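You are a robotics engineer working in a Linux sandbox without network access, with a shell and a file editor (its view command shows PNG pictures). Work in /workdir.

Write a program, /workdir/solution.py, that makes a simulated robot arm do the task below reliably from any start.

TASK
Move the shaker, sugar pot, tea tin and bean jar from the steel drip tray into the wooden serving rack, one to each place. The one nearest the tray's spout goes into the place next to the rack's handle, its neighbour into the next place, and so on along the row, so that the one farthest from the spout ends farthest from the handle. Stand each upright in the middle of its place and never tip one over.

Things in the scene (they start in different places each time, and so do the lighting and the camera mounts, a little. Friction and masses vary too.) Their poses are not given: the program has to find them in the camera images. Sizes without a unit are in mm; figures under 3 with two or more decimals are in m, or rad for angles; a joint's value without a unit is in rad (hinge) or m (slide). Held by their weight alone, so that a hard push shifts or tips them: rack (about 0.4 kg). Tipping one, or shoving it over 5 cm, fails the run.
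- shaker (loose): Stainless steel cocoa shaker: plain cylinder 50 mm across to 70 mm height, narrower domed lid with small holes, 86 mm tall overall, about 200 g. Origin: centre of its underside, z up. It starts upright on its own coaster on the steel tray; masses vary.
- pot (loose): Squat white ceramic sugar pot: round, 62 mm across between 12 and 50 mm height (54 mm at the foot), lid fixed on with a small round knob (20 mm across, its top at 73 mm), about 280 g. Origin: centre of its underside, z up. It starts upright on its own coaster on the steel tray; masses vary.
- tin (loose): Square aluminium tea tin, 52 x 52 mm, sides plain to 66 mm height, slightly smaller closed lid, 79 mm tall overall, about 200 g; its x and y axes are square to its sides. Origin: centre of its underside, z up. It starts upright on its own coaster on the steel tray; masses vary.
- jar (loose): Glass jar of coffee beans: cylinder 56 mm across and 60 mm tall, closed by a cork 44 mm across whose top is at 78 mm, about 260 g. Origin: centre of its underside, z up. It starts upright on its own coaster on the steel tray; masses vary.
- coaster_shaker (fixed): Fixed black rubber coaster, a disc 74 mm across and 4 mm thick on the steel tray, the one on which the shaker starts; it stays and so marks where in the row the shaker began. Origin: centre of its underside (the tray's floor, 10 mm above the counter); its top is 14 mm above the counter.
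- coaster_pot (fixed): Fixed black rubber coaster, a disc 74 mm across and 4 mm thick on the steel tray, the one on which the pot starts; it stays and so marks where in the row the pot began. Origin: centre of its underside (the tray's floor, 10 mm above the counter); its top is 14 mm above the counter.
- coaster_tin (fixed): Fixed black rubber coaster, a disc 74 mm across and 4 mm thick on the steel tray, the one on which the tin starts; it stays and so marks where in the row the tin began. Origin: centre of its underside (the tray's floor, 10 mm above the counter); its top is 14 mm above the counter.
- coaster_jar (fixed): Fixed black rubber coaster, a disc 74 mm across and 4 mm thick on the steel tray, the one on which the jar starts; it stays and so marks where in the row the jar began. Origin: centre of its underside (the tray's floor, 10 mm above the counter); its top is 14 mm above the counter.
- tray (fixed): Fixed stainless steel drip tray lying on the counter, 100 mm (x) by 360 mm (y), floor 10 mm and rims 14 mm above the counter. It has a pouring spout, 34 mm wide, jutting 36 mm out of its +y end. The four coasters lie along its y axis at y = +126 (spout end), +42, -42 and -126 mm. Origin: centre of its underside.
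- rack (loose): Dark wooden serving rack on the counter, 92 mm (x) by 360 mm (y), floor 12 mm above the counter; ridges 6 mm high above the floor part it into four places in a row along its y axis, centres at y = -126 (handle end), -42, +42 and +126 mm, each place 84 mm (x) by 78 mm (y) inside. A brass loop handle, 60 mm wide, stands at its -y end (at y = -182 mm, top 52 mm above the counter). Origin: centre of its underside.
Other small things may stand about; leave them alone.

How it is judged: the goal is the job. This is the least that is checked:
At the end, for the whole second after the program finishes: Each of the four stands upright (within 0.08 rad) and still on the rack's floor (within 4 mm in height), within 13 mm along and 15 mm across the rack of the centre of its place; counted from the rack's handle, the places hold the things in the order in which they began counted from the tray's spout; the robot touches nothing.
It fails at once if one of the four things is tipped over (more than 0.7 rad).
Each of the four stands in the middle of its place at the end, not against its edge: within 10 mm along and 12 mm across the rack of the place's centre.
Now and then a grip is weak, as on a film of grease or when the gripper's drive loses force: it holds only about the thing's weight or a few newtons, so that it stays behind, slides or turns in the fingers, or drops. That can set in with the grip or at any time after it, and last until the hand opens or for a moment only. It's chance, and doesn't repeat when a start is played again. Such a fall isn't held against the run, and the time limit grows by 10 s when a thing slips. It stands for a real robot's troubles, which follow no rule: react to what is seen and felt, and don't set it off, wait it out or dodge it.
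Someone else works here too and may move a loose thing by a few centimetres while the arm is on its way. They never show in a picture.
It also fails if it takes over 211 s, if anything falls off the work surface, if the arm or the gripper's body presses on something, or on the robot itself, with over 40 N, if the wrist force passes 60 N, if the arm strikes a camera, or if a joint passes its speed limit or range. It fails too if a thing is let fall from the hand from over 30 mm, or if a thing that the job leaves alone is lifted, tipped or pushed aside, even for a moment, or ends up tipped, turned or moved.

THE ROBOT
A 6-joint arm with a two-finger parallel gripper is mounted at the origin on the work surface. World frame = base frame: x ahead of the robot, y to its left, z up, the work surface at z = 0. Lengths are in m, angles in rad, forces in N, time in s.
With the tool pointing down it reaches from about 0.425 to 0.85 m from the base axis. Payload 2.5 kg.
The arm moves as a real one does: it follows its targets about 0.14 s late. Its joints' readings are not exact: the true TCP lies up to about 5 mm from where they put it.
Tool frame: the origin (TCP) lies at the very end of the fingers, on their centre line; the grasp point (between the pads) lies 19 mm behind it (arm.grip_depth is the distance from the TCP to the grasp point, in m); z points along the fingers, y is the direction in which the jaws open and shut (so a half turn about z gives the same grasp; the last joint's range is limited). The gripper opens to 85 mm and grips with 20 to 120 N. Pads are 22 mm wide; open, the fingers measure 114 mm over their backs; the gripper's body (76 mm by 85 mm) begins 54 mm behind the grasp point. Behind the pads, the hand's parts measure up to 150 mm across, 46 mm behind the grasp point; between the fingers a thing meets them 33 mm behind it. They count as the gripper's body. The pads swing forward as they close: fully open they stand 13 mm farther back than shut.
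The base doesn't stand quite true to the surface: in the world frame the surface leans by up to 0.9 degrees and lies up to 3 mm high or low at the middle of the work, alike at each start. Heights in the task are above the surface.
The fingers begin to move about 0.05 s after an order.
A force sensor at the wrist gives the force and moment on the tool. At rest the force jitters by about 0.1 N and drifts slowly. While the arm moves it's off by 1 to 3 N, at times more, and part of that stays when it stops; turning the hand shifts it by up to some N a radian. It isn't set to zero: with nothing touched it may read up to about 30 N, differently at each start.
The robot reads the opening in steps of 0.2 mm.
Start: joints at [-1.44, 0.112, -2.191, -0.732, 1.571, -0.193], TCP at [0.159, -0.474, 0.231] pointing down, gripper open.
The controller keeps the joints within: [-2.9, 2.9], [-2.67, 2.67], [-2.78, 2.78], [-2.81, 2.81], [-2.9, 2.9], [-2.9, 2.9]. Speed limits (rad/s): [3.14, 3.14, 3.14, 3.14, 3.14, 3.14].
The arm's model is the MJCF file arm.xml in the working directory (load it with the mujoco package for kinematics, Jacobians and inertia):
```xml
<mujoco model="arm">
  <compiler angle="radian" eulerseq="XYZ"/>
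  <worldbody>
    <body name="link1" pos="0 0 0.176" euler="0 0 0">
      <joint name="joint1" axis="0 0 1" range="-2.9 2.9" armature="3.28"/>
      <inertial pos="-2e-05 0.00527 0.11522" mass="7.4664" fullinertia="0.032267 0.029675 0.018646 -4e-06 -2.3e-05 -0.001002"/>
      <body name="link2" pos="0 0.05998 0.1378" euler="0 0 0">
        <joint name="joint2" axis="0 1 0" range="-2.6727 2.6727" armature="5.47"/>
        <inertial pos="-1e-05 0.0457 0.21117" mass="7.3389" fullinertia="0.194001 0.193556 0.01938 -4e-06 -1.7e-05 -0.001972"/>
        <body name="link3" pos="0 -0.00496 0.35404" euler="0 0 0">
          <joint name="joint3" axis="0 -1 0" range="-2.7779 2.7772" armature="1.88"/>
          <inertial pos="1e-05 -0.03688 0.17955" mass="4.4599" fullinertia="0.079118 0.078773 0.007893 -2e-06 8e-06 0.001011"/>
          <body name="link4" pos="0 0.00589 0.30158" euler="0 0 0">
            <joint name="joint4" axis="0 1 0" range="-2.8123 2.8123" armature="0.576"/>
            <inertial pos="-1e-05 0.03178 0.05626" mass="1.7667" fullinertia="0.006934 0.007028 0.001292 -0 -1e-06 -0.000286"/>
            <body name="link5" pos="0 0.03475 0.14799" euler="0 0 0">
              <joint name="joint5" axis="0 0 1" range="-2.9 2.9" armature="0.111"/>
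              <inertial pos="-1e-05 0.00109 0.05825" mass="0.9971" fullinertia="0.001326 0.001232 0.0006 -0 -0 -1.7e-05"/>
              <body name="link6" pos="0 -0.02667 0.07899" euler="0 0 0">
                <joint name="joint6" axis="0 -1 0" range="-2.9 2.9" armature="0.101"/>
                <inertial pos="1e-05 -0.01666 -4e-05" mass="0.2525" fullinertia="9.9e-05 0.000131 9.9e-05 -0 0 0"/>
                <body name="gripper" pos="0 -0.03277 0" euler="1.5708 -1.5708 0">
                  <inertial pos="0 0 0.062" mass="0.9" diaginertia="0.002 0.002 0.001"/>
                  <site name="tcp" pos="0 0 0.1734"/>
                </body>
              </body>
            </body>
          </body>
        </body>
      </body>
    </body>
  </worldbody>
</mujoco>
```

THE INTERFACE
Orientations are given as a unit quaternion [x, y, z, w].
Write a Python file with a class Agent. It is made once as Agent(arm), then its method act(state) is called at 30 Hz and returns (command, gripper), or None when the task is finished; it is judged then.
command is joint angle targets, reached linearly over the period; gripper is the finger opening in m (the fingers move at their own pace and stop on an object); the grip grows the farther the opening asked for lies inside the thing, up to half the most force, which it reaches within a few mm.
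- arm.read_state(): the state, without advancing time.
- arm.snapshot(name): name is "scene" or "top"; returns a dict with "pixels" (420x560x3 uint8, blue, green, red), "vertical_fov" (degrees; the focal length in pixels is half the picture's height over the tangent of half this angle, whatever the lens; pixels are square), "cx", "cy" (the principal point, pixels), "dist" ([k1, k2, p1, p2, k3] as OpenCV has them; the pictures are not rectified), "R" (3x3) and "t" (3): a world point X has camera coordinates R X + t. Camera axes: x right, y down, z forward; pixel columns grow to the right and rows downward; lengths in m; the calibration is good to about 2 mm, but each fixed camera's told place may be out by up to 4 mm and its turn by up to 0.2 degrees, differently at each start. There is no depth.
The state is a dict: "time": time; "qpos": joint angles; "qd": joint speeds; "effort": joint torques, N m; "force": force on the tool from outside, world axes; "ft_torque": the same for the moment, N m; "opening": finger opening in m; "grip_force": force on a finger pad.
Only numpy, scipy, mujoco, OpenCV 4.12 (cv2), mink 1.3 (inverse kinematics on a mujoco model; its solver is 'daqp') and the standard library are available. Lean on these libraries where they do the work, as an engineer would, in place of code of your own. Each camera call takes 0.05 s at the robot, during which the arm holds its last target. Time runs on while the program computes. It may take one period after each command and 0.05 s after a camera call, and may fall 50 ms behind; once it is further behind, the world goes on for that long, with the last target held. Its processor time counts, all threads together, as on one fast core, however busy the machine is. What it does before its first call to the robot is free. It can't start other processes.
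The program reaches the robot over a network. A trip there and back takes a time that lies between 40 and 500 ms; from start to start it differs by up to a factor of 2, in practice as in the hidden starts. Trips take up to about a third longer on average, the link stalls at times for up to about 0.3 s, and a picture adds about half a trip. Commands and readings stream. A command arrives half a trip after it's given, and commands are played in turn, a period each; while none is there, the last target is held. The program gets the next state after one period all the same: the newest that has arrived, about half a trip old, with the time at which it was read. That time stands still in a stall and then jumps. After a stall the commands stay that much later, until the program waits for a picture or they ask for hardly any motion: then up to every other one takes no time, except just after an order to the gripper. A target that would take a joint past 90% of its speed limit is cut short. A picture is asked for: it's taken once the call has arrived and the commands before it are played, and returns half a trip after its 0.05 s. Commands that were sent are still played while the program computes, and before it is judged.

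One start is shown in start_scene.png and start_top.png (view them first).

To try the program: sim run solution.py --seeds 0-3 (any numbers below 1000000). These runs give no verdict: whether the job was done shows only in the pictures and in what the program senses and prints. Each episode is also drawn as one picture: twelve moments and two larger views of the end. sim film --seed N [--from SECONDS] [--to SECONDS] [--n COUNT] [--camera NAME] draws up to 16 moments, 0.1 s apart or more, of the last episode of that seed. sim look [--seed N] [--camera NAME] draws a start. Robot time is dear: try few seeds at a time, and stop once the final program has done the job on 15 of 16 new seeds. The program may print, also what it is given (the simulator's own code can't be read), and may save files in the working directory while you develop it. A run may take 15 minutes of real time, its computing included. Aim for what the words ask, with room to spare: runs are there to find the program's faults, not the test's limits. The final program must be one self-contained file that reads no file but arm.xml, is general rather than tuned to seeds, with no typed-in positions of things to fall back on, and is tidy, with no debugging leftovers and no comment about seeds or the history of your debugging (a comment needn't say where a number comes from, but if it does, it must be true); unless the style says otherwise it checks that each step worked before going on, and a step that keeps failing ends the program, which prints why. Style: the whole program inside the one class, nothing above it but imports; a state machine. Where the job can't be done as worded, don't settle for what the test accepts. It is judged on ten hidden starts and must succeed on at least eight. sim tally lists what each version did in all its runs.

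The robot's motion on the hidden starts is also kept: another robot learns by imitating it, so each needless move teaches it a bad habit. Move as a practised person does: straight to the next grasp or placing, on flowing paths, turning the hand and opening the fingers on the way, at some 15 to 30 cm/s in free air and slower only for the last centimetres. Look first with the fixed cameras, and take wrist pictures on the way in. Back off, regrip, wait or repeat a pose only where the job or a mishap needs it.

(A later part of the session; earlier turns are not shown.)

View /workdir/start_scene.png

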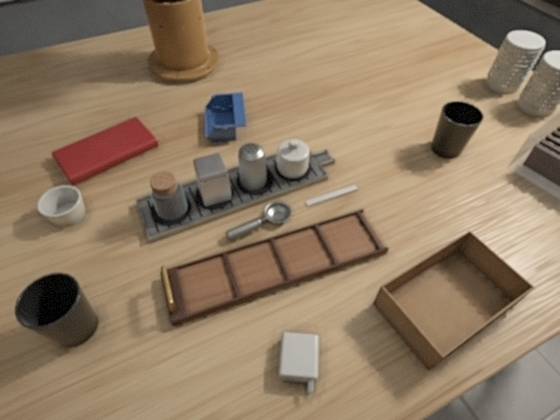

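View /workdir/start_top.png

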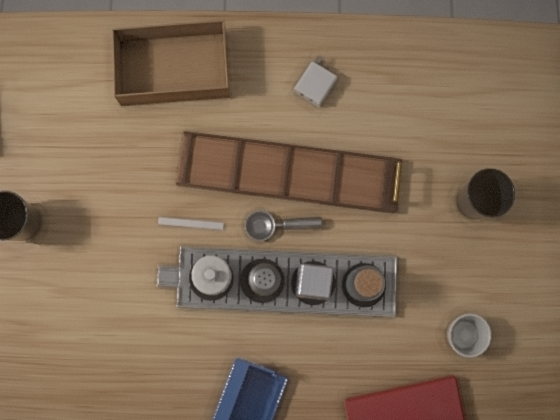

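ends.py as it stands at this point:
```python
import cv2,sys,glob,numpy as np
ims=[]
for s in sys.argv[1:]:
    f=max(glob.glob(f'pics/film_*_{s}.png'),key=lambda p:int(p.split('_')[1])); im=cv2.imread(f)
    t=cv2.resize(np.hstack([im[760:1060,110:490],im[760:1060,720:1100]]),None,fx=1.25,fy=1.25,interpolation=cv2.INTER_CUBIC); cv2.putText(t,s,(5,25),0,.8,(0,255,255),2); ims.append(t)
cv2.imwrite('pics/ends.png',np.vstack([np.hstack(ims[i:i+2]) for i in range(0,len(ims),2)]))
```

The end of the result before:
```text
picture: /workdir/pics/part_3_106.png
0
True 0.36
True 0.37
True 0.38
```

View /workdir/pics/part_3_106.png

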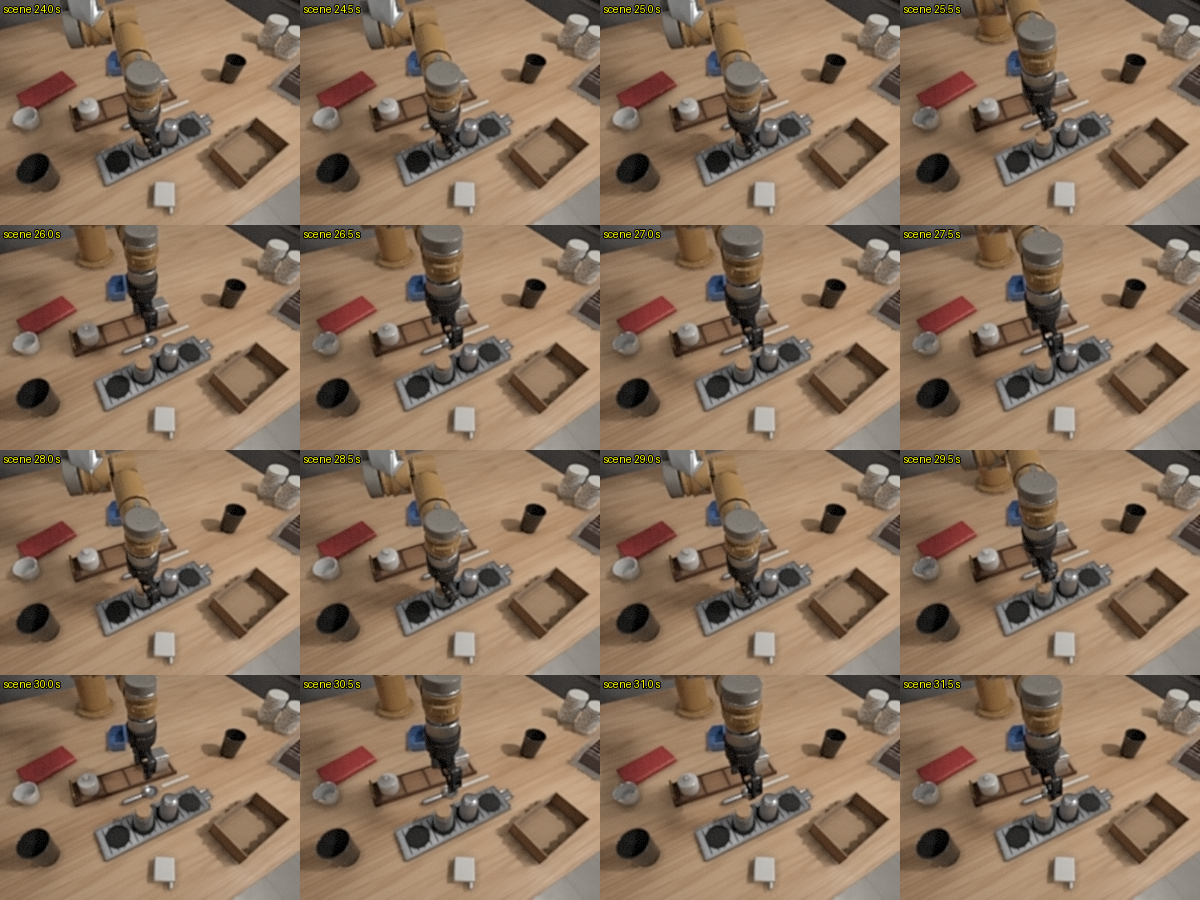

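```bash
cd /workdir; sim run solution.py --seeds 200-207 | grep -v drawn; python ends.py 200 201 202 203 204 205 206 207
```

View /workdir/pics/ends.png

```text
seed 200: ran (39.17 s, 0.55 s of it while the program computed)
  peaks (forces smoothed over 0.04 s; joint_speed as a share of its limit): {'wrist_N': 18.42, 'joint_speed': 0.32}
  printed:
    From the spout: tin, shaker, pot, jar
    Place 1: tin, +2 mm along, -2 mm across
    Place 2: shaker, -0 mm along, +1 mm across
    Place 3: pot, -0 mm along, -0 mm across
    Place 4: jar, -0 mm along, -2 mm across
    Done
seed 201: ran (39.94 s, 0.71 s of it while the program computed)
  peaks (forces smoothed over 0.04 s; joint_speed as a share of its limit): {'wrist_N': 23.91, 'joint_speed': 0.32}
  printed:
    From the spout: shaker, tin, pot, jar
    Place 1: shaker, +0 mm along, +1 mm across
    Place 2: tin, +1 mm along, +1 mm across
    Place 3: pot, +2 mm along, -1 mm across
    Place 4: jar, +0 mm along, -0 mm across
    Done
seed 202: ran (40.32 s, 0.64 s of it while the program computed)
  peaks (forces smoothed over 0.04 s; joint_speed as a share of its limit): {'wrist_N': 24.69, 'joint_speed': 0.32}
  printed:
    From the spout: tin, pot, jar, shaker
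    Place 1: tin, +3 mm along, +1 mm across
    Place 2: pot, +4 mm along, -0 mm across
    Place 3: jar, -0 mm along, -0 mm across
    Place 4: shaker, -0 mm along, -1 mm across
    Done
seed 203: ran (33.76 s, 0.68 s of it while the program computed)
  peaks (forces smoothed over 0.04 s; joint_speed as a share of its limit): {'wrist_N': 14.47, 'joint_speed': 0.32}; upsets: ['rack was moved 23 mm at 6.2 s']
  printed:
    From the spout: shaker, jar, tin, pot
    The rack is 23 mm from where it was
    Place 1: shaker, +2 mm along, +3 mm across
    Place 2: jar, +3 mm along, +1 mm across
    Place 3: tin, -0 mm along, +0 mm across
    Place 4: pot, -0 mm along, -1 mm across
    Done
seed 204: ran (45.77 s, 0.78 s of it while the program computed)
  peaks (forces smoothed over 0.04 s; joint_speed as a share of its limit): {'wrist_N': 28.66, 'joint_speed': 0.33}
  printed:
    From the spout: pot, jar, shaker, tin
    The grip on the jar went weak
    The jar has slipped out
    Place 1: pot, +2 mm along, +0 mm across
    Place 2: jar, +0 mm along, +0 mm across
    Place 3: shaker, -1 mm along, +1 mm across
    Place 4: tin, +0 mm along, -1 mm across
    Done
seed 205: ran (38.39 s, 0.59 s of it while the program computed)
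  peaks (forces smoothed over 0.04 s; joint_speed as a share of its limit): {'wrist_N': 22.05, 'joint_speed': 0.31}; upsets: ['rack was moved 21 mm at 5.2 s']
  printed:
    From the spout: pot, tin, shaker, jar
    The rack is 20 mm from where it was
    Place 1: pot, +0 mm along, -1 mm across
    Place 2: tin, -1 mm along, -1 mm across
    Place 3: shaker, +0 mm along, +0 mm across
    Place 4: jar, +2 mm along, -3 mm across
    Done
seed 206: ran (37.43 s, 0.72 s of it while the program computed)
  peaks (forces smoothed over 0.04 s; joint_speed as a share of its limit): {'wrist_N': 15.11, 'joint_speed': 0.32}; upsets: ['rack was moved 22 mm at 6.9 s']
  printed:
    From the spout: pot, tin, shaker, jar
    The rack is 23 mm from where it was
    Place 1: pot, +3 mm along, -1 mm across
    Place 2: tin, +1 mm along, +2 mm across
    Place 3: shaker, +1 mm along, -1 mm across
    Place 4: jar, -0 mm along, -3 mm across
    Done
seed 207: ran (36.12 s, 0.64 s of it while the program computed)
  peaks (forces smoothed over 0.04 s; joint_speed as a share of its limit): {'wrist_N': 21.82, 'joint_speed': 0.33}; upsets: ['rack was moved 16 mm at 3.4 s']
  printed:
    From the spout: pot, tin, jar, shaker
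    The rack is 17 mm from where it was
    Place 1: pot, +0 mm along, -2 mm across
    Place 2: tin, +1 mm along, -2 mm across
    Place 3: jar, -0 mm along, +0 mm across
    Place 4: shaker, -0 mm along, -4 mm across
    Done
8 run
```

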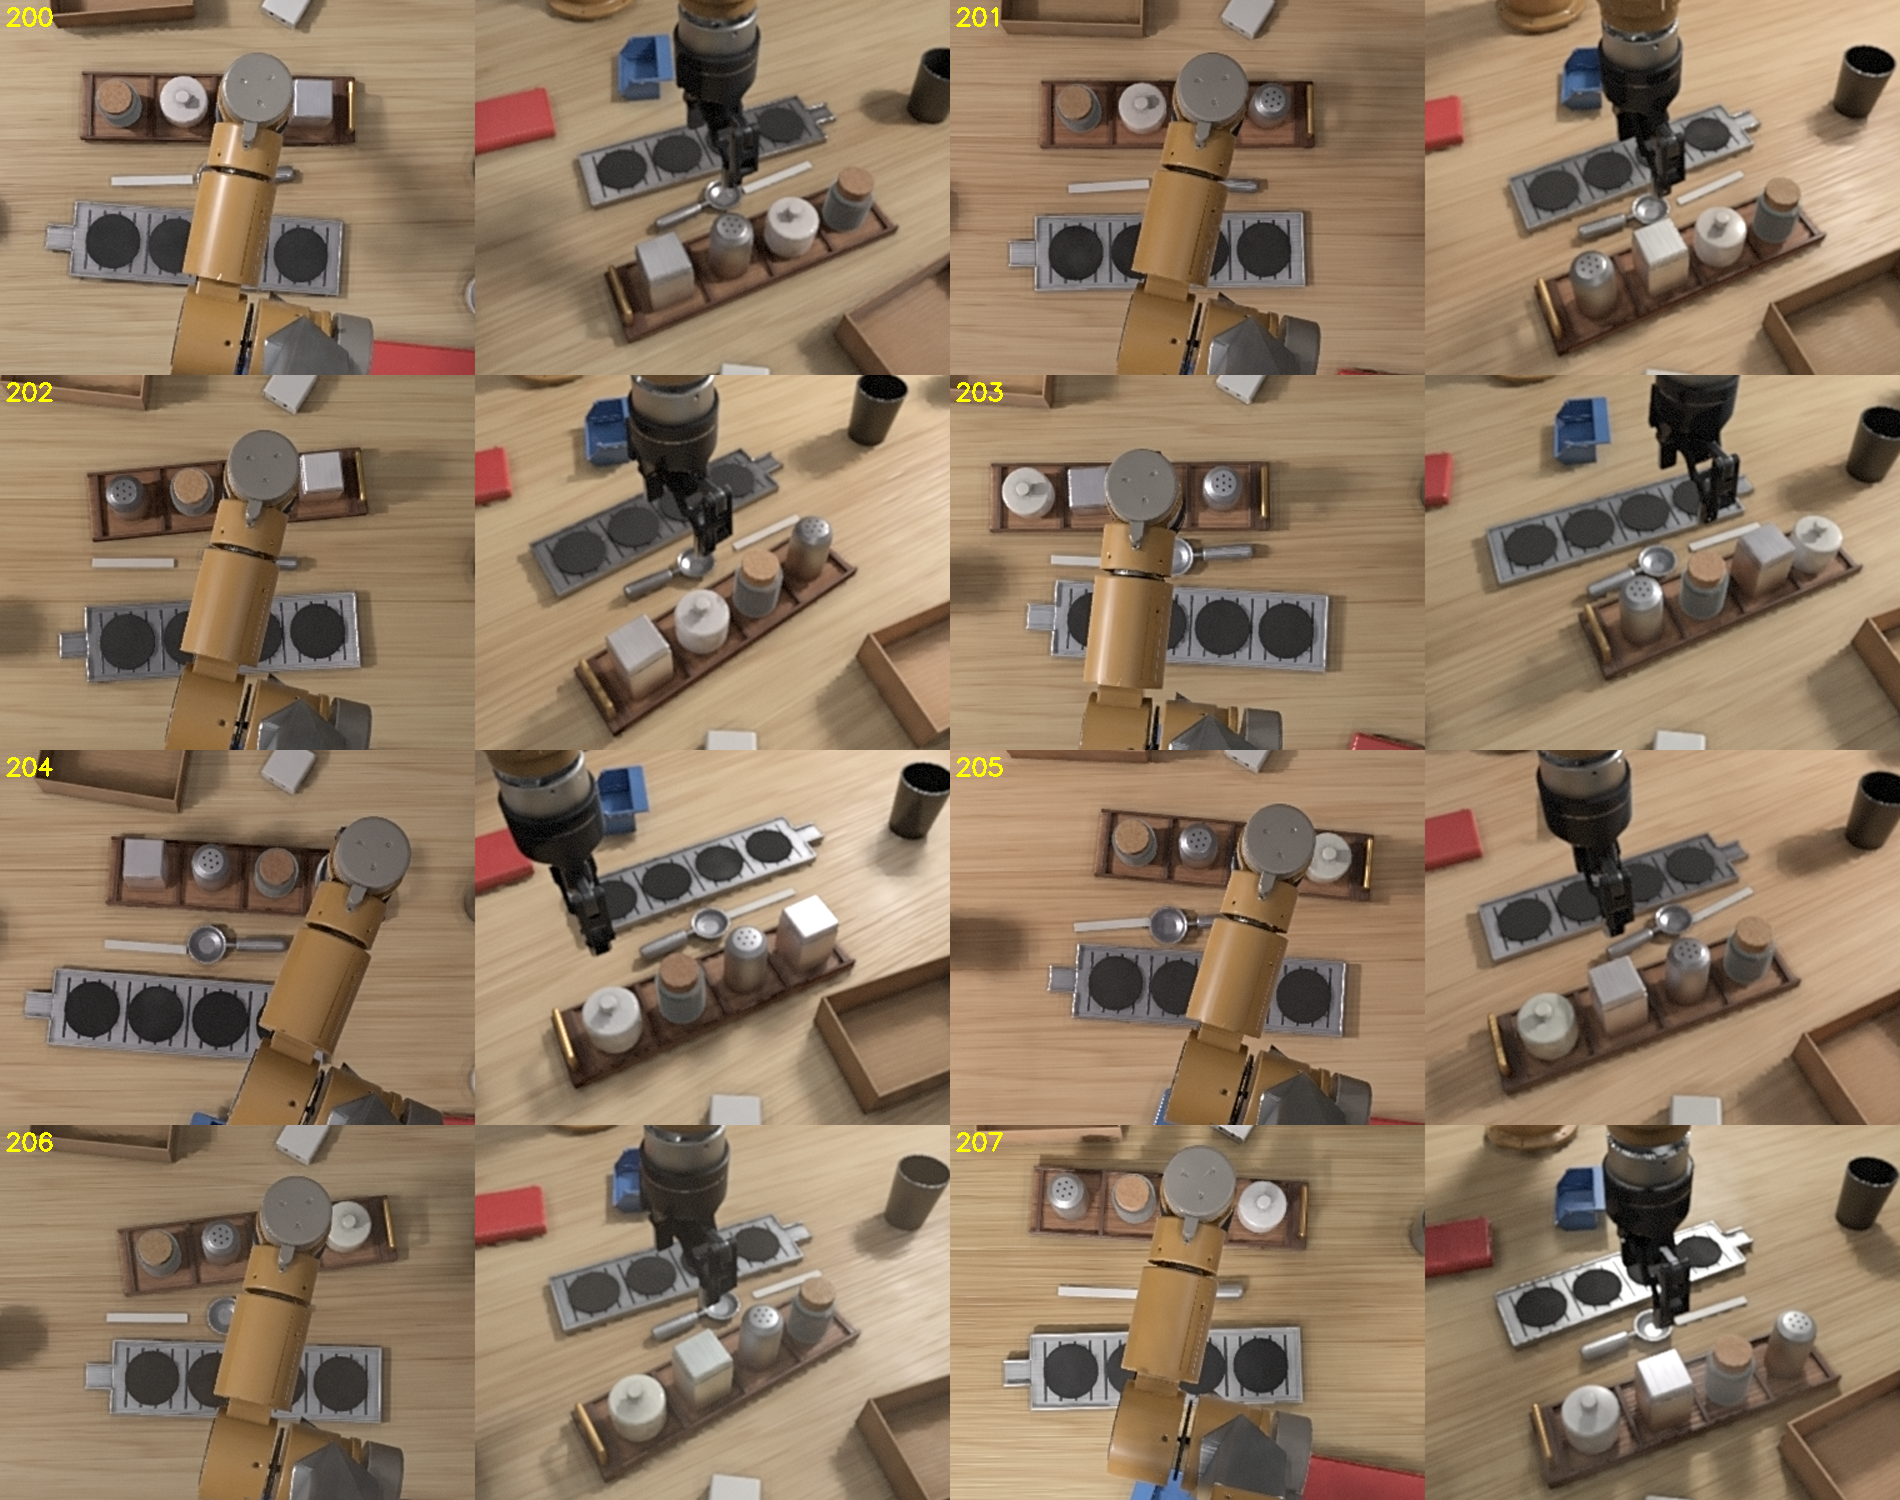

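```bash
cd /workdir; sim run solution.py --seeds 208-215 | grep -v drawn; python ends.py 208 209 210 211 212 213 214 215; python - <<'E'
import cv2,glob,numpy as np
ims=[]
for s in range(200,216):
    im=cv2.imread(glob.glob(f'pics/film_*_{s}.png')[0]); t=cv2.resize(im[50:200,60:250],None,fx=2.4,fy=2.4,interpolation=cv2.INTER_CUBIC); cv2.putText(t,str(s),(5,25),0,.8,(0,255,255),2); ims.append(t)
cv2.imwrite('pics/starts.png',np.vstack([np.hstack(ims[i:i+4]) for i in range(0,16,4)]))
E
```

View /workdir/pics/ends.png

View /workdir/pics/starts.png

```text
seed 208: ran (33.7 s, 0.76 s of it while the program computed)
  peaks (forces smoothed over 0.04 s; joint_speed as a share of its limit): {'wrist_N': 14.59, 'joint_speed': 0.32}
  printed:
    From the spout: jar, pot, shaker, tin
    Place 1: jar, +0 mm along, +2 mm across
    Place 2: pot, +2 mm along, -1 mm across
    Place 3: shaker, +2 mm along, +1 mm across
    Place 4: tin, +1 mm along, -0 mm across
    Done
seed 209: ran (36.93 s, 0.79 s of it while the program computed)
  peaks (forces smoothed over 0.04 s; joint_speed as a share of its limit): {'wrist_N': 13.11, 'joint_speed': 0.35}
  printed:
    From the spout: jar, shaker, pot, tin
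    Place 1: jar, -0 mm along, +1 mm across
    Place 2: shaker, -1 mm along, -1 mm across
    Place 3: pot, -0 mm along, +2 mm across
    Place 4: tin, -3 mm along, +2 mm across
    Done
seed 210: ran (45.34 s, 0.78 s of it while the program computed)
  peaks (forces smoothed over 0.04 s; joint_speed as a share of its limit): {'wrist_N': 19.3, 'joint_speed': 0.39}; upsets: ['rack was moved 23 mm at 7.6 s']
  printed:
    From the spout: tin, pot, jar, shaker
    The shaker has slipped out
    The rack is 22 mm from where it was
    Place 1: tin, -1 mm along, +3 mm across
    Place 2: pot, -1 mm along, -1 mm across
    Place 3: jar, -3 mm along, -4 mm across
    Place 4: shaker, -3 mm along, +1 mm across
    Done
seed 211: ran (41.13 s, 0.79 s of it while the program computed)
  peaks (forces smoothed over 0.04 s; joint_speed as a share of its limit): {'wrist_N': 22.49, 'joint_speed': 0.34}; upsets: ['rack was moved 22 mm at 6.8 s']
  printed:
    From the spout: shaker, pot, jar, tin
    The rack is 22 mm from where it was
    The shaker has slipped out
    Place 1: shaker, +1 mm along, -0 mm across
    Place 2: pot, +1 mm along, -2 mm across
    Place 3: jar, -2 mm along, -3 mm across
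    Place 4: tin, -4 mm along, -4 mm across
    Done
seed 212: ran (43.66 s, 0.69 s of it while the program computed)
  peaks (forces smoothed over 0.04 s; joint_speed as a share of its limit): {'wrist_N': 14.7, 'joint_speed': 0.34}
  printed:
    From the spout: tin, shaker, pot, jar
    The grip on the tin went weak
    The tin has slipped out
    Place 1: tin, +0 mm along, +0 mm across
    Place 2: shaker, -0 mm along, +3 mm across
    Place 3: pot, -1 mm along, +3 mm across
    Place 4: jar, -2 mm along, -0 mm across
    Done
seed 213: ran (37.25 s, 0.8 s of it while the program computed)
  peaks (forces smoothed over 0.04 s; joint_speed as a share of its limit): {'wrist_N': 13.95, 'joint_speed': 0.36}
  printed:
    From the spout: pot, tin, shaker, jar
    Place 1: pot, +1 mm along, +2 mm across
    Place 2: tin, +1 mm along, -3 mm across
    Place 3: shaker, -3 mm along, +3 mm across
    Place 4: jar, -3 mm along, -2 mm across
    Done
seed 214: ran (35.72 s, 0.71 s of it while the program computed)
  peaks (forces smoothed over 0.04 s; joint_speed as a share of its limit): {'wrist_N': 18.33, 'joint_speed': 0.34}; upsets: ['rack was moved 24 mm at 6.3 s']
  printed:
    From the spout: tin, shaker, pot, jar
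    The rack is 22 mm from where it was
    Place 1: tin, +2 mm along, +1 mm across
    Place 2: shaker, +1 mm along, +0 mm across
    Place 3: pot, +0 mm along, -2 mm across
    Place 4: jar, -2 mm along, -1 mm across
    Done
seed 215: ran (43.13 s, 0.78 s of it while the program computed)
  peaks (forces smoothed over 0.04 s; joint_speed as a share of its limit): {'wrist_N': 16.75, 'joint_speed': 0.32}; upsets: ['rack was moved 25 mm at 3.9 s']
  printed:
    From the spout: tin, pot, shaker, jar
    The rack is 25 mm from where it was
    The grip on the pot went weak
    The pot has slipped out
    Place 1: tin, +0 mm along, +1 mm across
    Place 2: pot, +0 mm along, -0 mm across
    Place 3: shaker, -1 mm along, -1 mm across
    Place 4: jar, -2 mm along, +1 mm across
    Done
8 run
```

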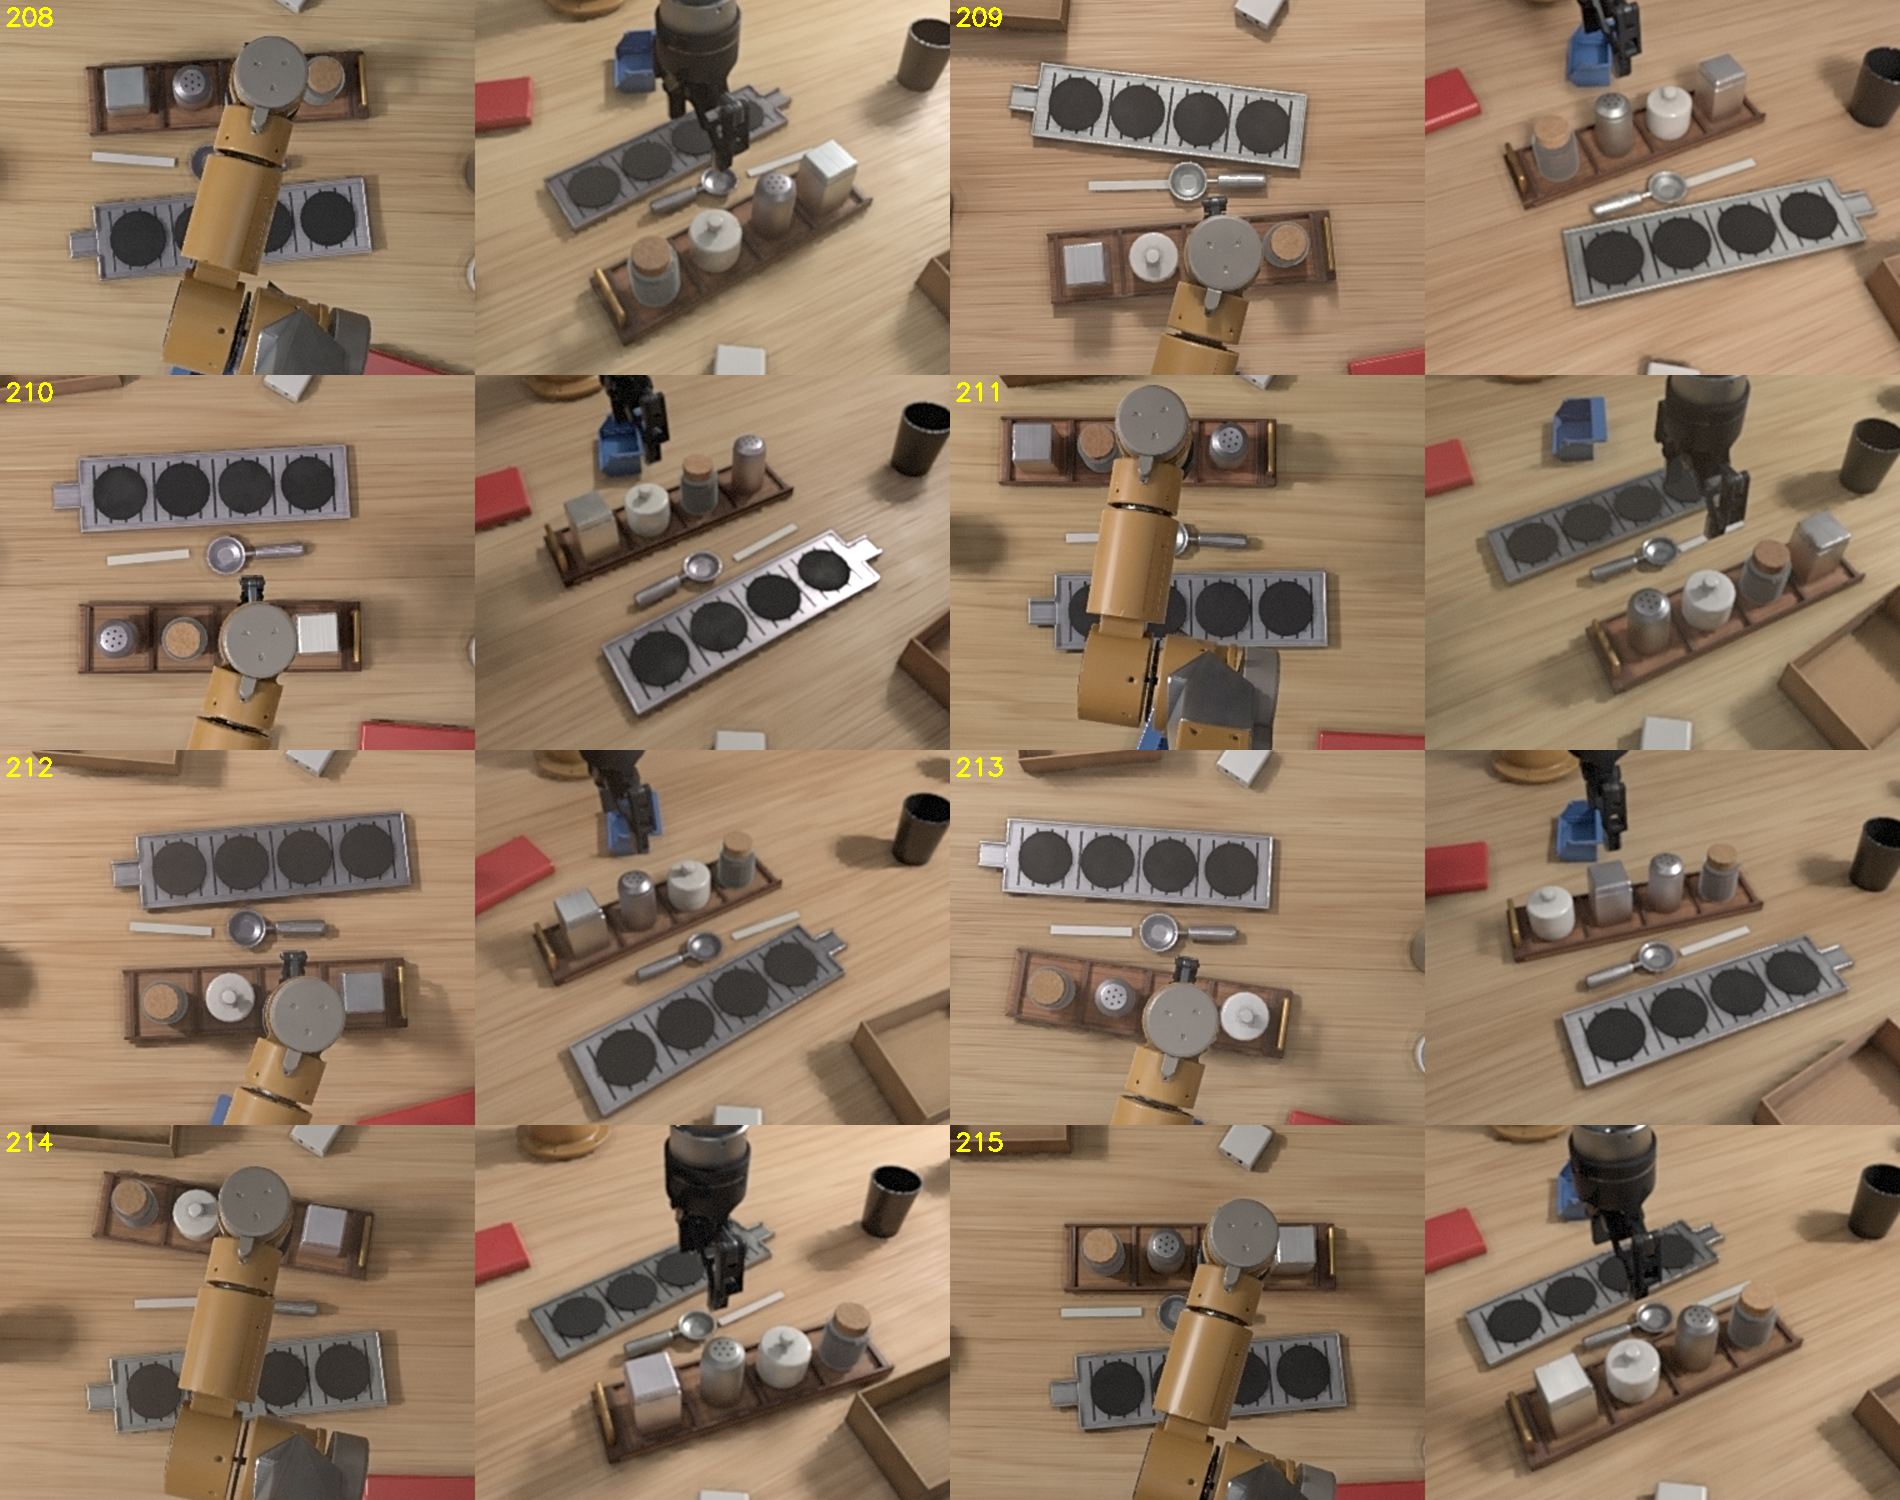

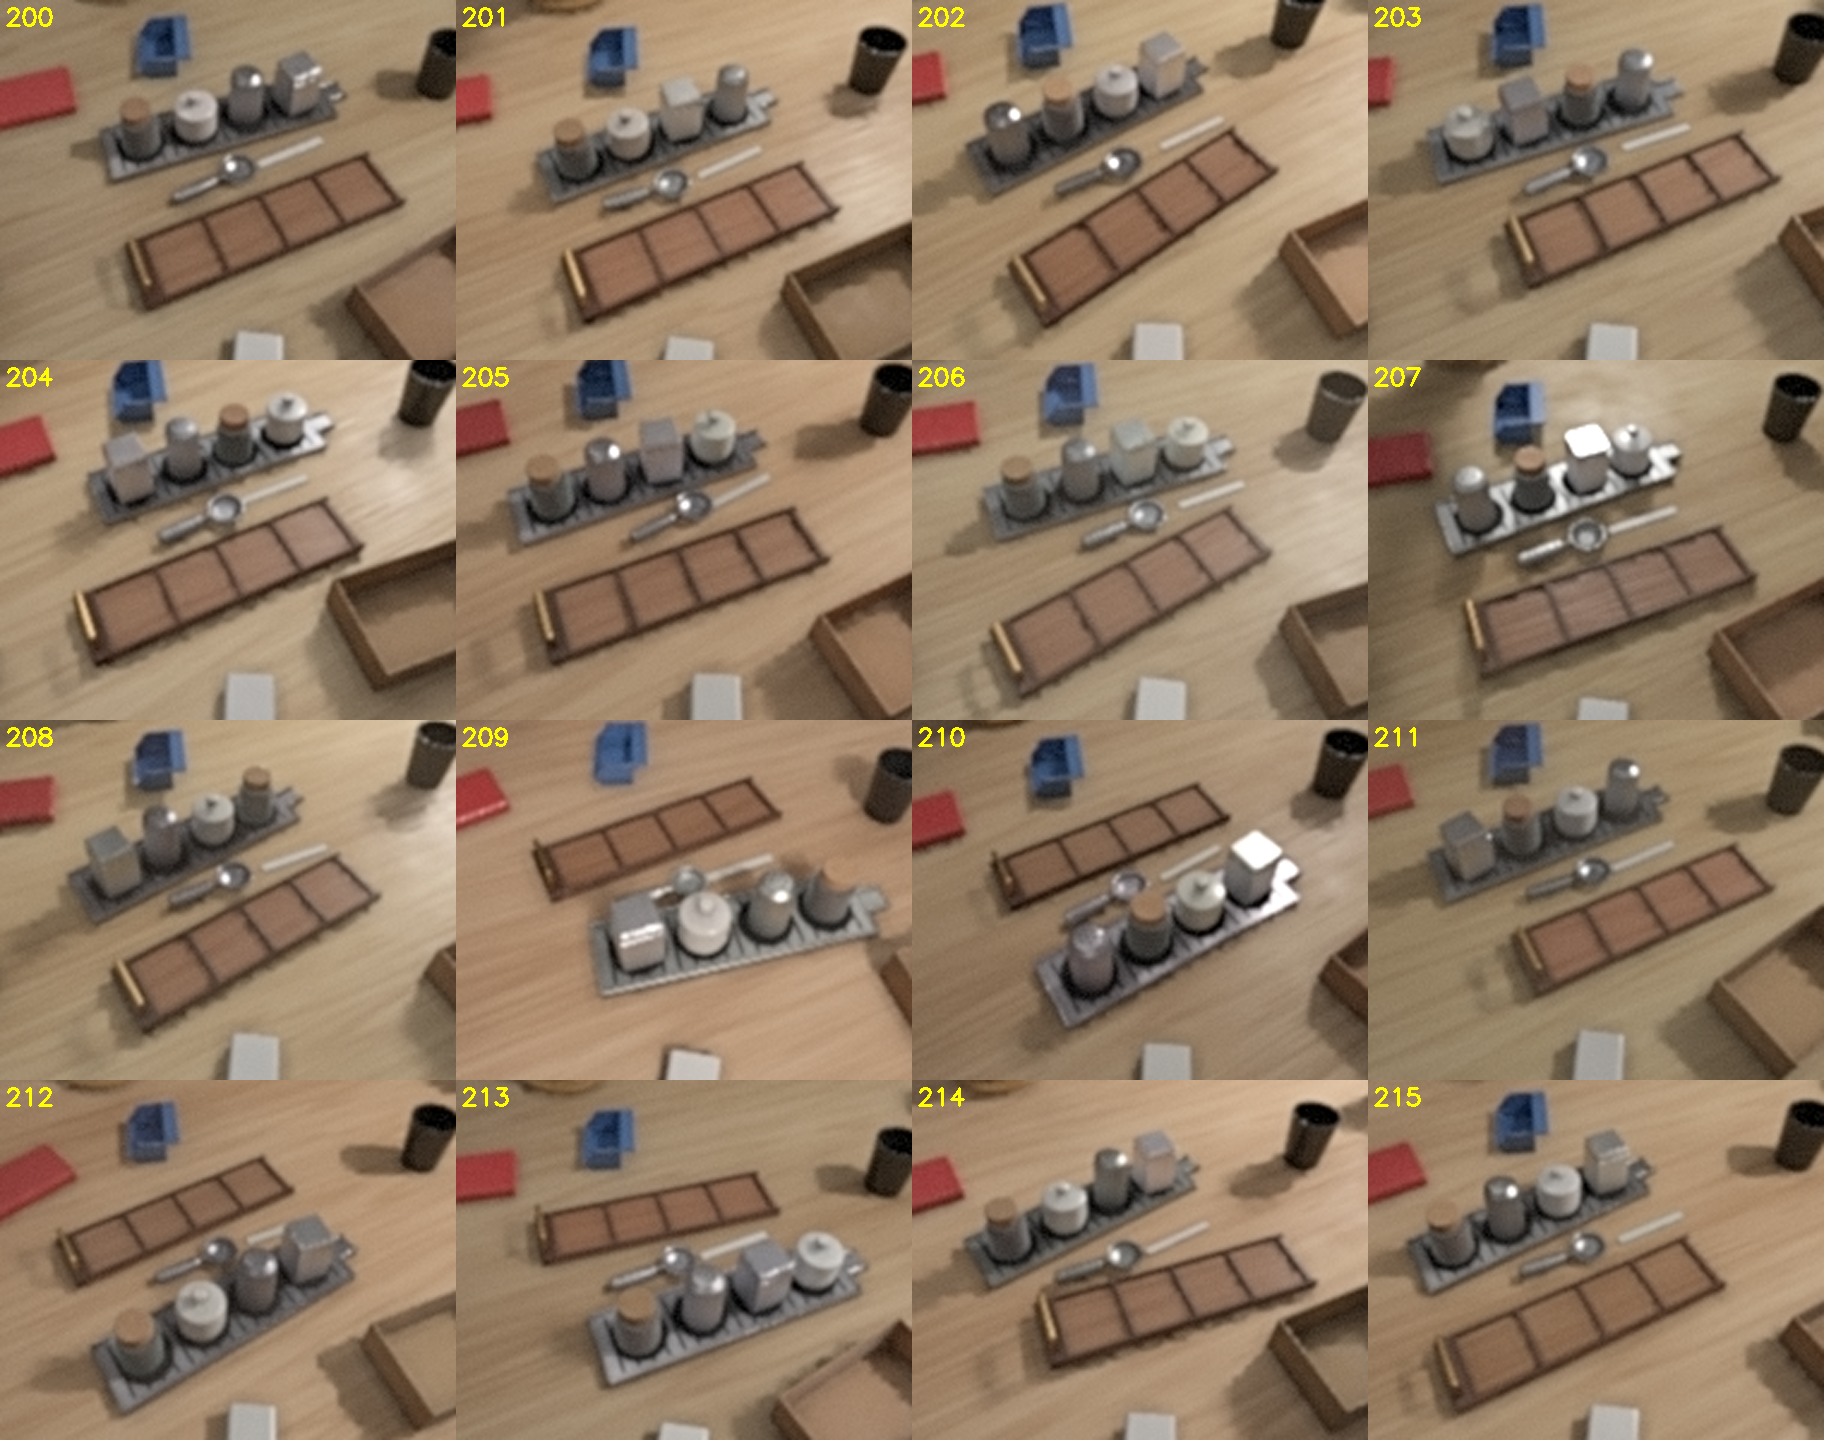

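```bash
cd /workdir && sim tally | tail -40; ls; python -c "import ast;t=ast.parse(open('solution.py').read());print([type(n).__name__ for n in t.body])"; wc -l solution.py
```

```text
version 1, capture.py: 2 runs, on seeds 0-1; peak wrist force 0 N, highest fall 0 mm, largest shift of a thing to be left alone 0 mm
version 2, capture.py: 10 runs, on seeds 2-11; peak wrist force 0 N, highest fall 0 mm, largest shift of a thing to be left alone 0 mm
version 3, exp.py: 2 runs, on seeds 0-1; peak wrist force 28 N, highest fall 0 mm, largest shift of a thing to be left alone 0 mm
version 4, dev.py: 4 runs, on seeds 2-5; peak wrist force 21 N, highest fall 0 mm, largest shift of a thing to be left alone 0 mm
version 5, dev.py: 6 runs, on seeds 6-11; peak wrist force 24 N, highest fall 0 mm, largest shift of a thing to be left alone 0 mm
version 6, dev.py: 4 runs, on seeds 12-15; peak wrist force 39 N, highest fall 0 mm, largest shift of a thing to be left alone 0 mm
version 7, probe.py: 2 runs, on seeds 14-15; peak wrist force 60 N, highest fall 0 mm, largest shift of a thing to be left alone 0 mm
version 8, dev.py: 4 runs, on seeds 12,16-18; peak wrist force 19 N, highest fall 0 mm, largest shift of a thing to be left alone 0 mm
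version 9, inj.py: 3 runs, on seeds 19-21; peak wrist force 13 N, highest fall 37 mm, largest shift of a thing to be left alone 0 mm
version 10, solution.py: 8 runs, on seeds 100-107; peak wrist force 25 N, highest fall 1 mm, largest shift of a thing to be left alone 0 mm
version 11, solution.py as it stands: 16 runs, on seeds 200-215; peak wrist force 29 N, highest fall 0 mm, largest shift of a thing to be left alone 0 mm
a1.py
a2.py
a3.py
arm.xml
capture.py
data
dev.py
ends.py
exp.py
inj.py
mkdev.py
mkexp.py
off.py
pics
probe.py
solution.py
start_scene.png
start_top.png
t1.py
t10.py
t11.py
t12.py
t13.py
t14.py
t15.py
t16.py
t17.py
t2.py
t3.py
t4.py
t5.py
t6.py
t7.py
t8.py
t9.py
v.py
v2.py
vis.py
['Import', 'ImportFrom', 'ImportFrom', 'Import', 'Import', 'Import', 'Import', 'ImportFrom', 'ImportFrom', 'ImportFrom', 'ClassDef']
917 solution.py
```

```bash
cd /workdir && rm -rf a[0-9].py t[0-9].py t[0-9][0-9].py v.py v2.py vis.py capture.py data dev.py ends.py exp.py inj.py mkdev.py mkexp.py off.py probe.py __pycache__; ls
```

```text
arm.xml
pics
solution.py
start_scene.png
start_top.png
```

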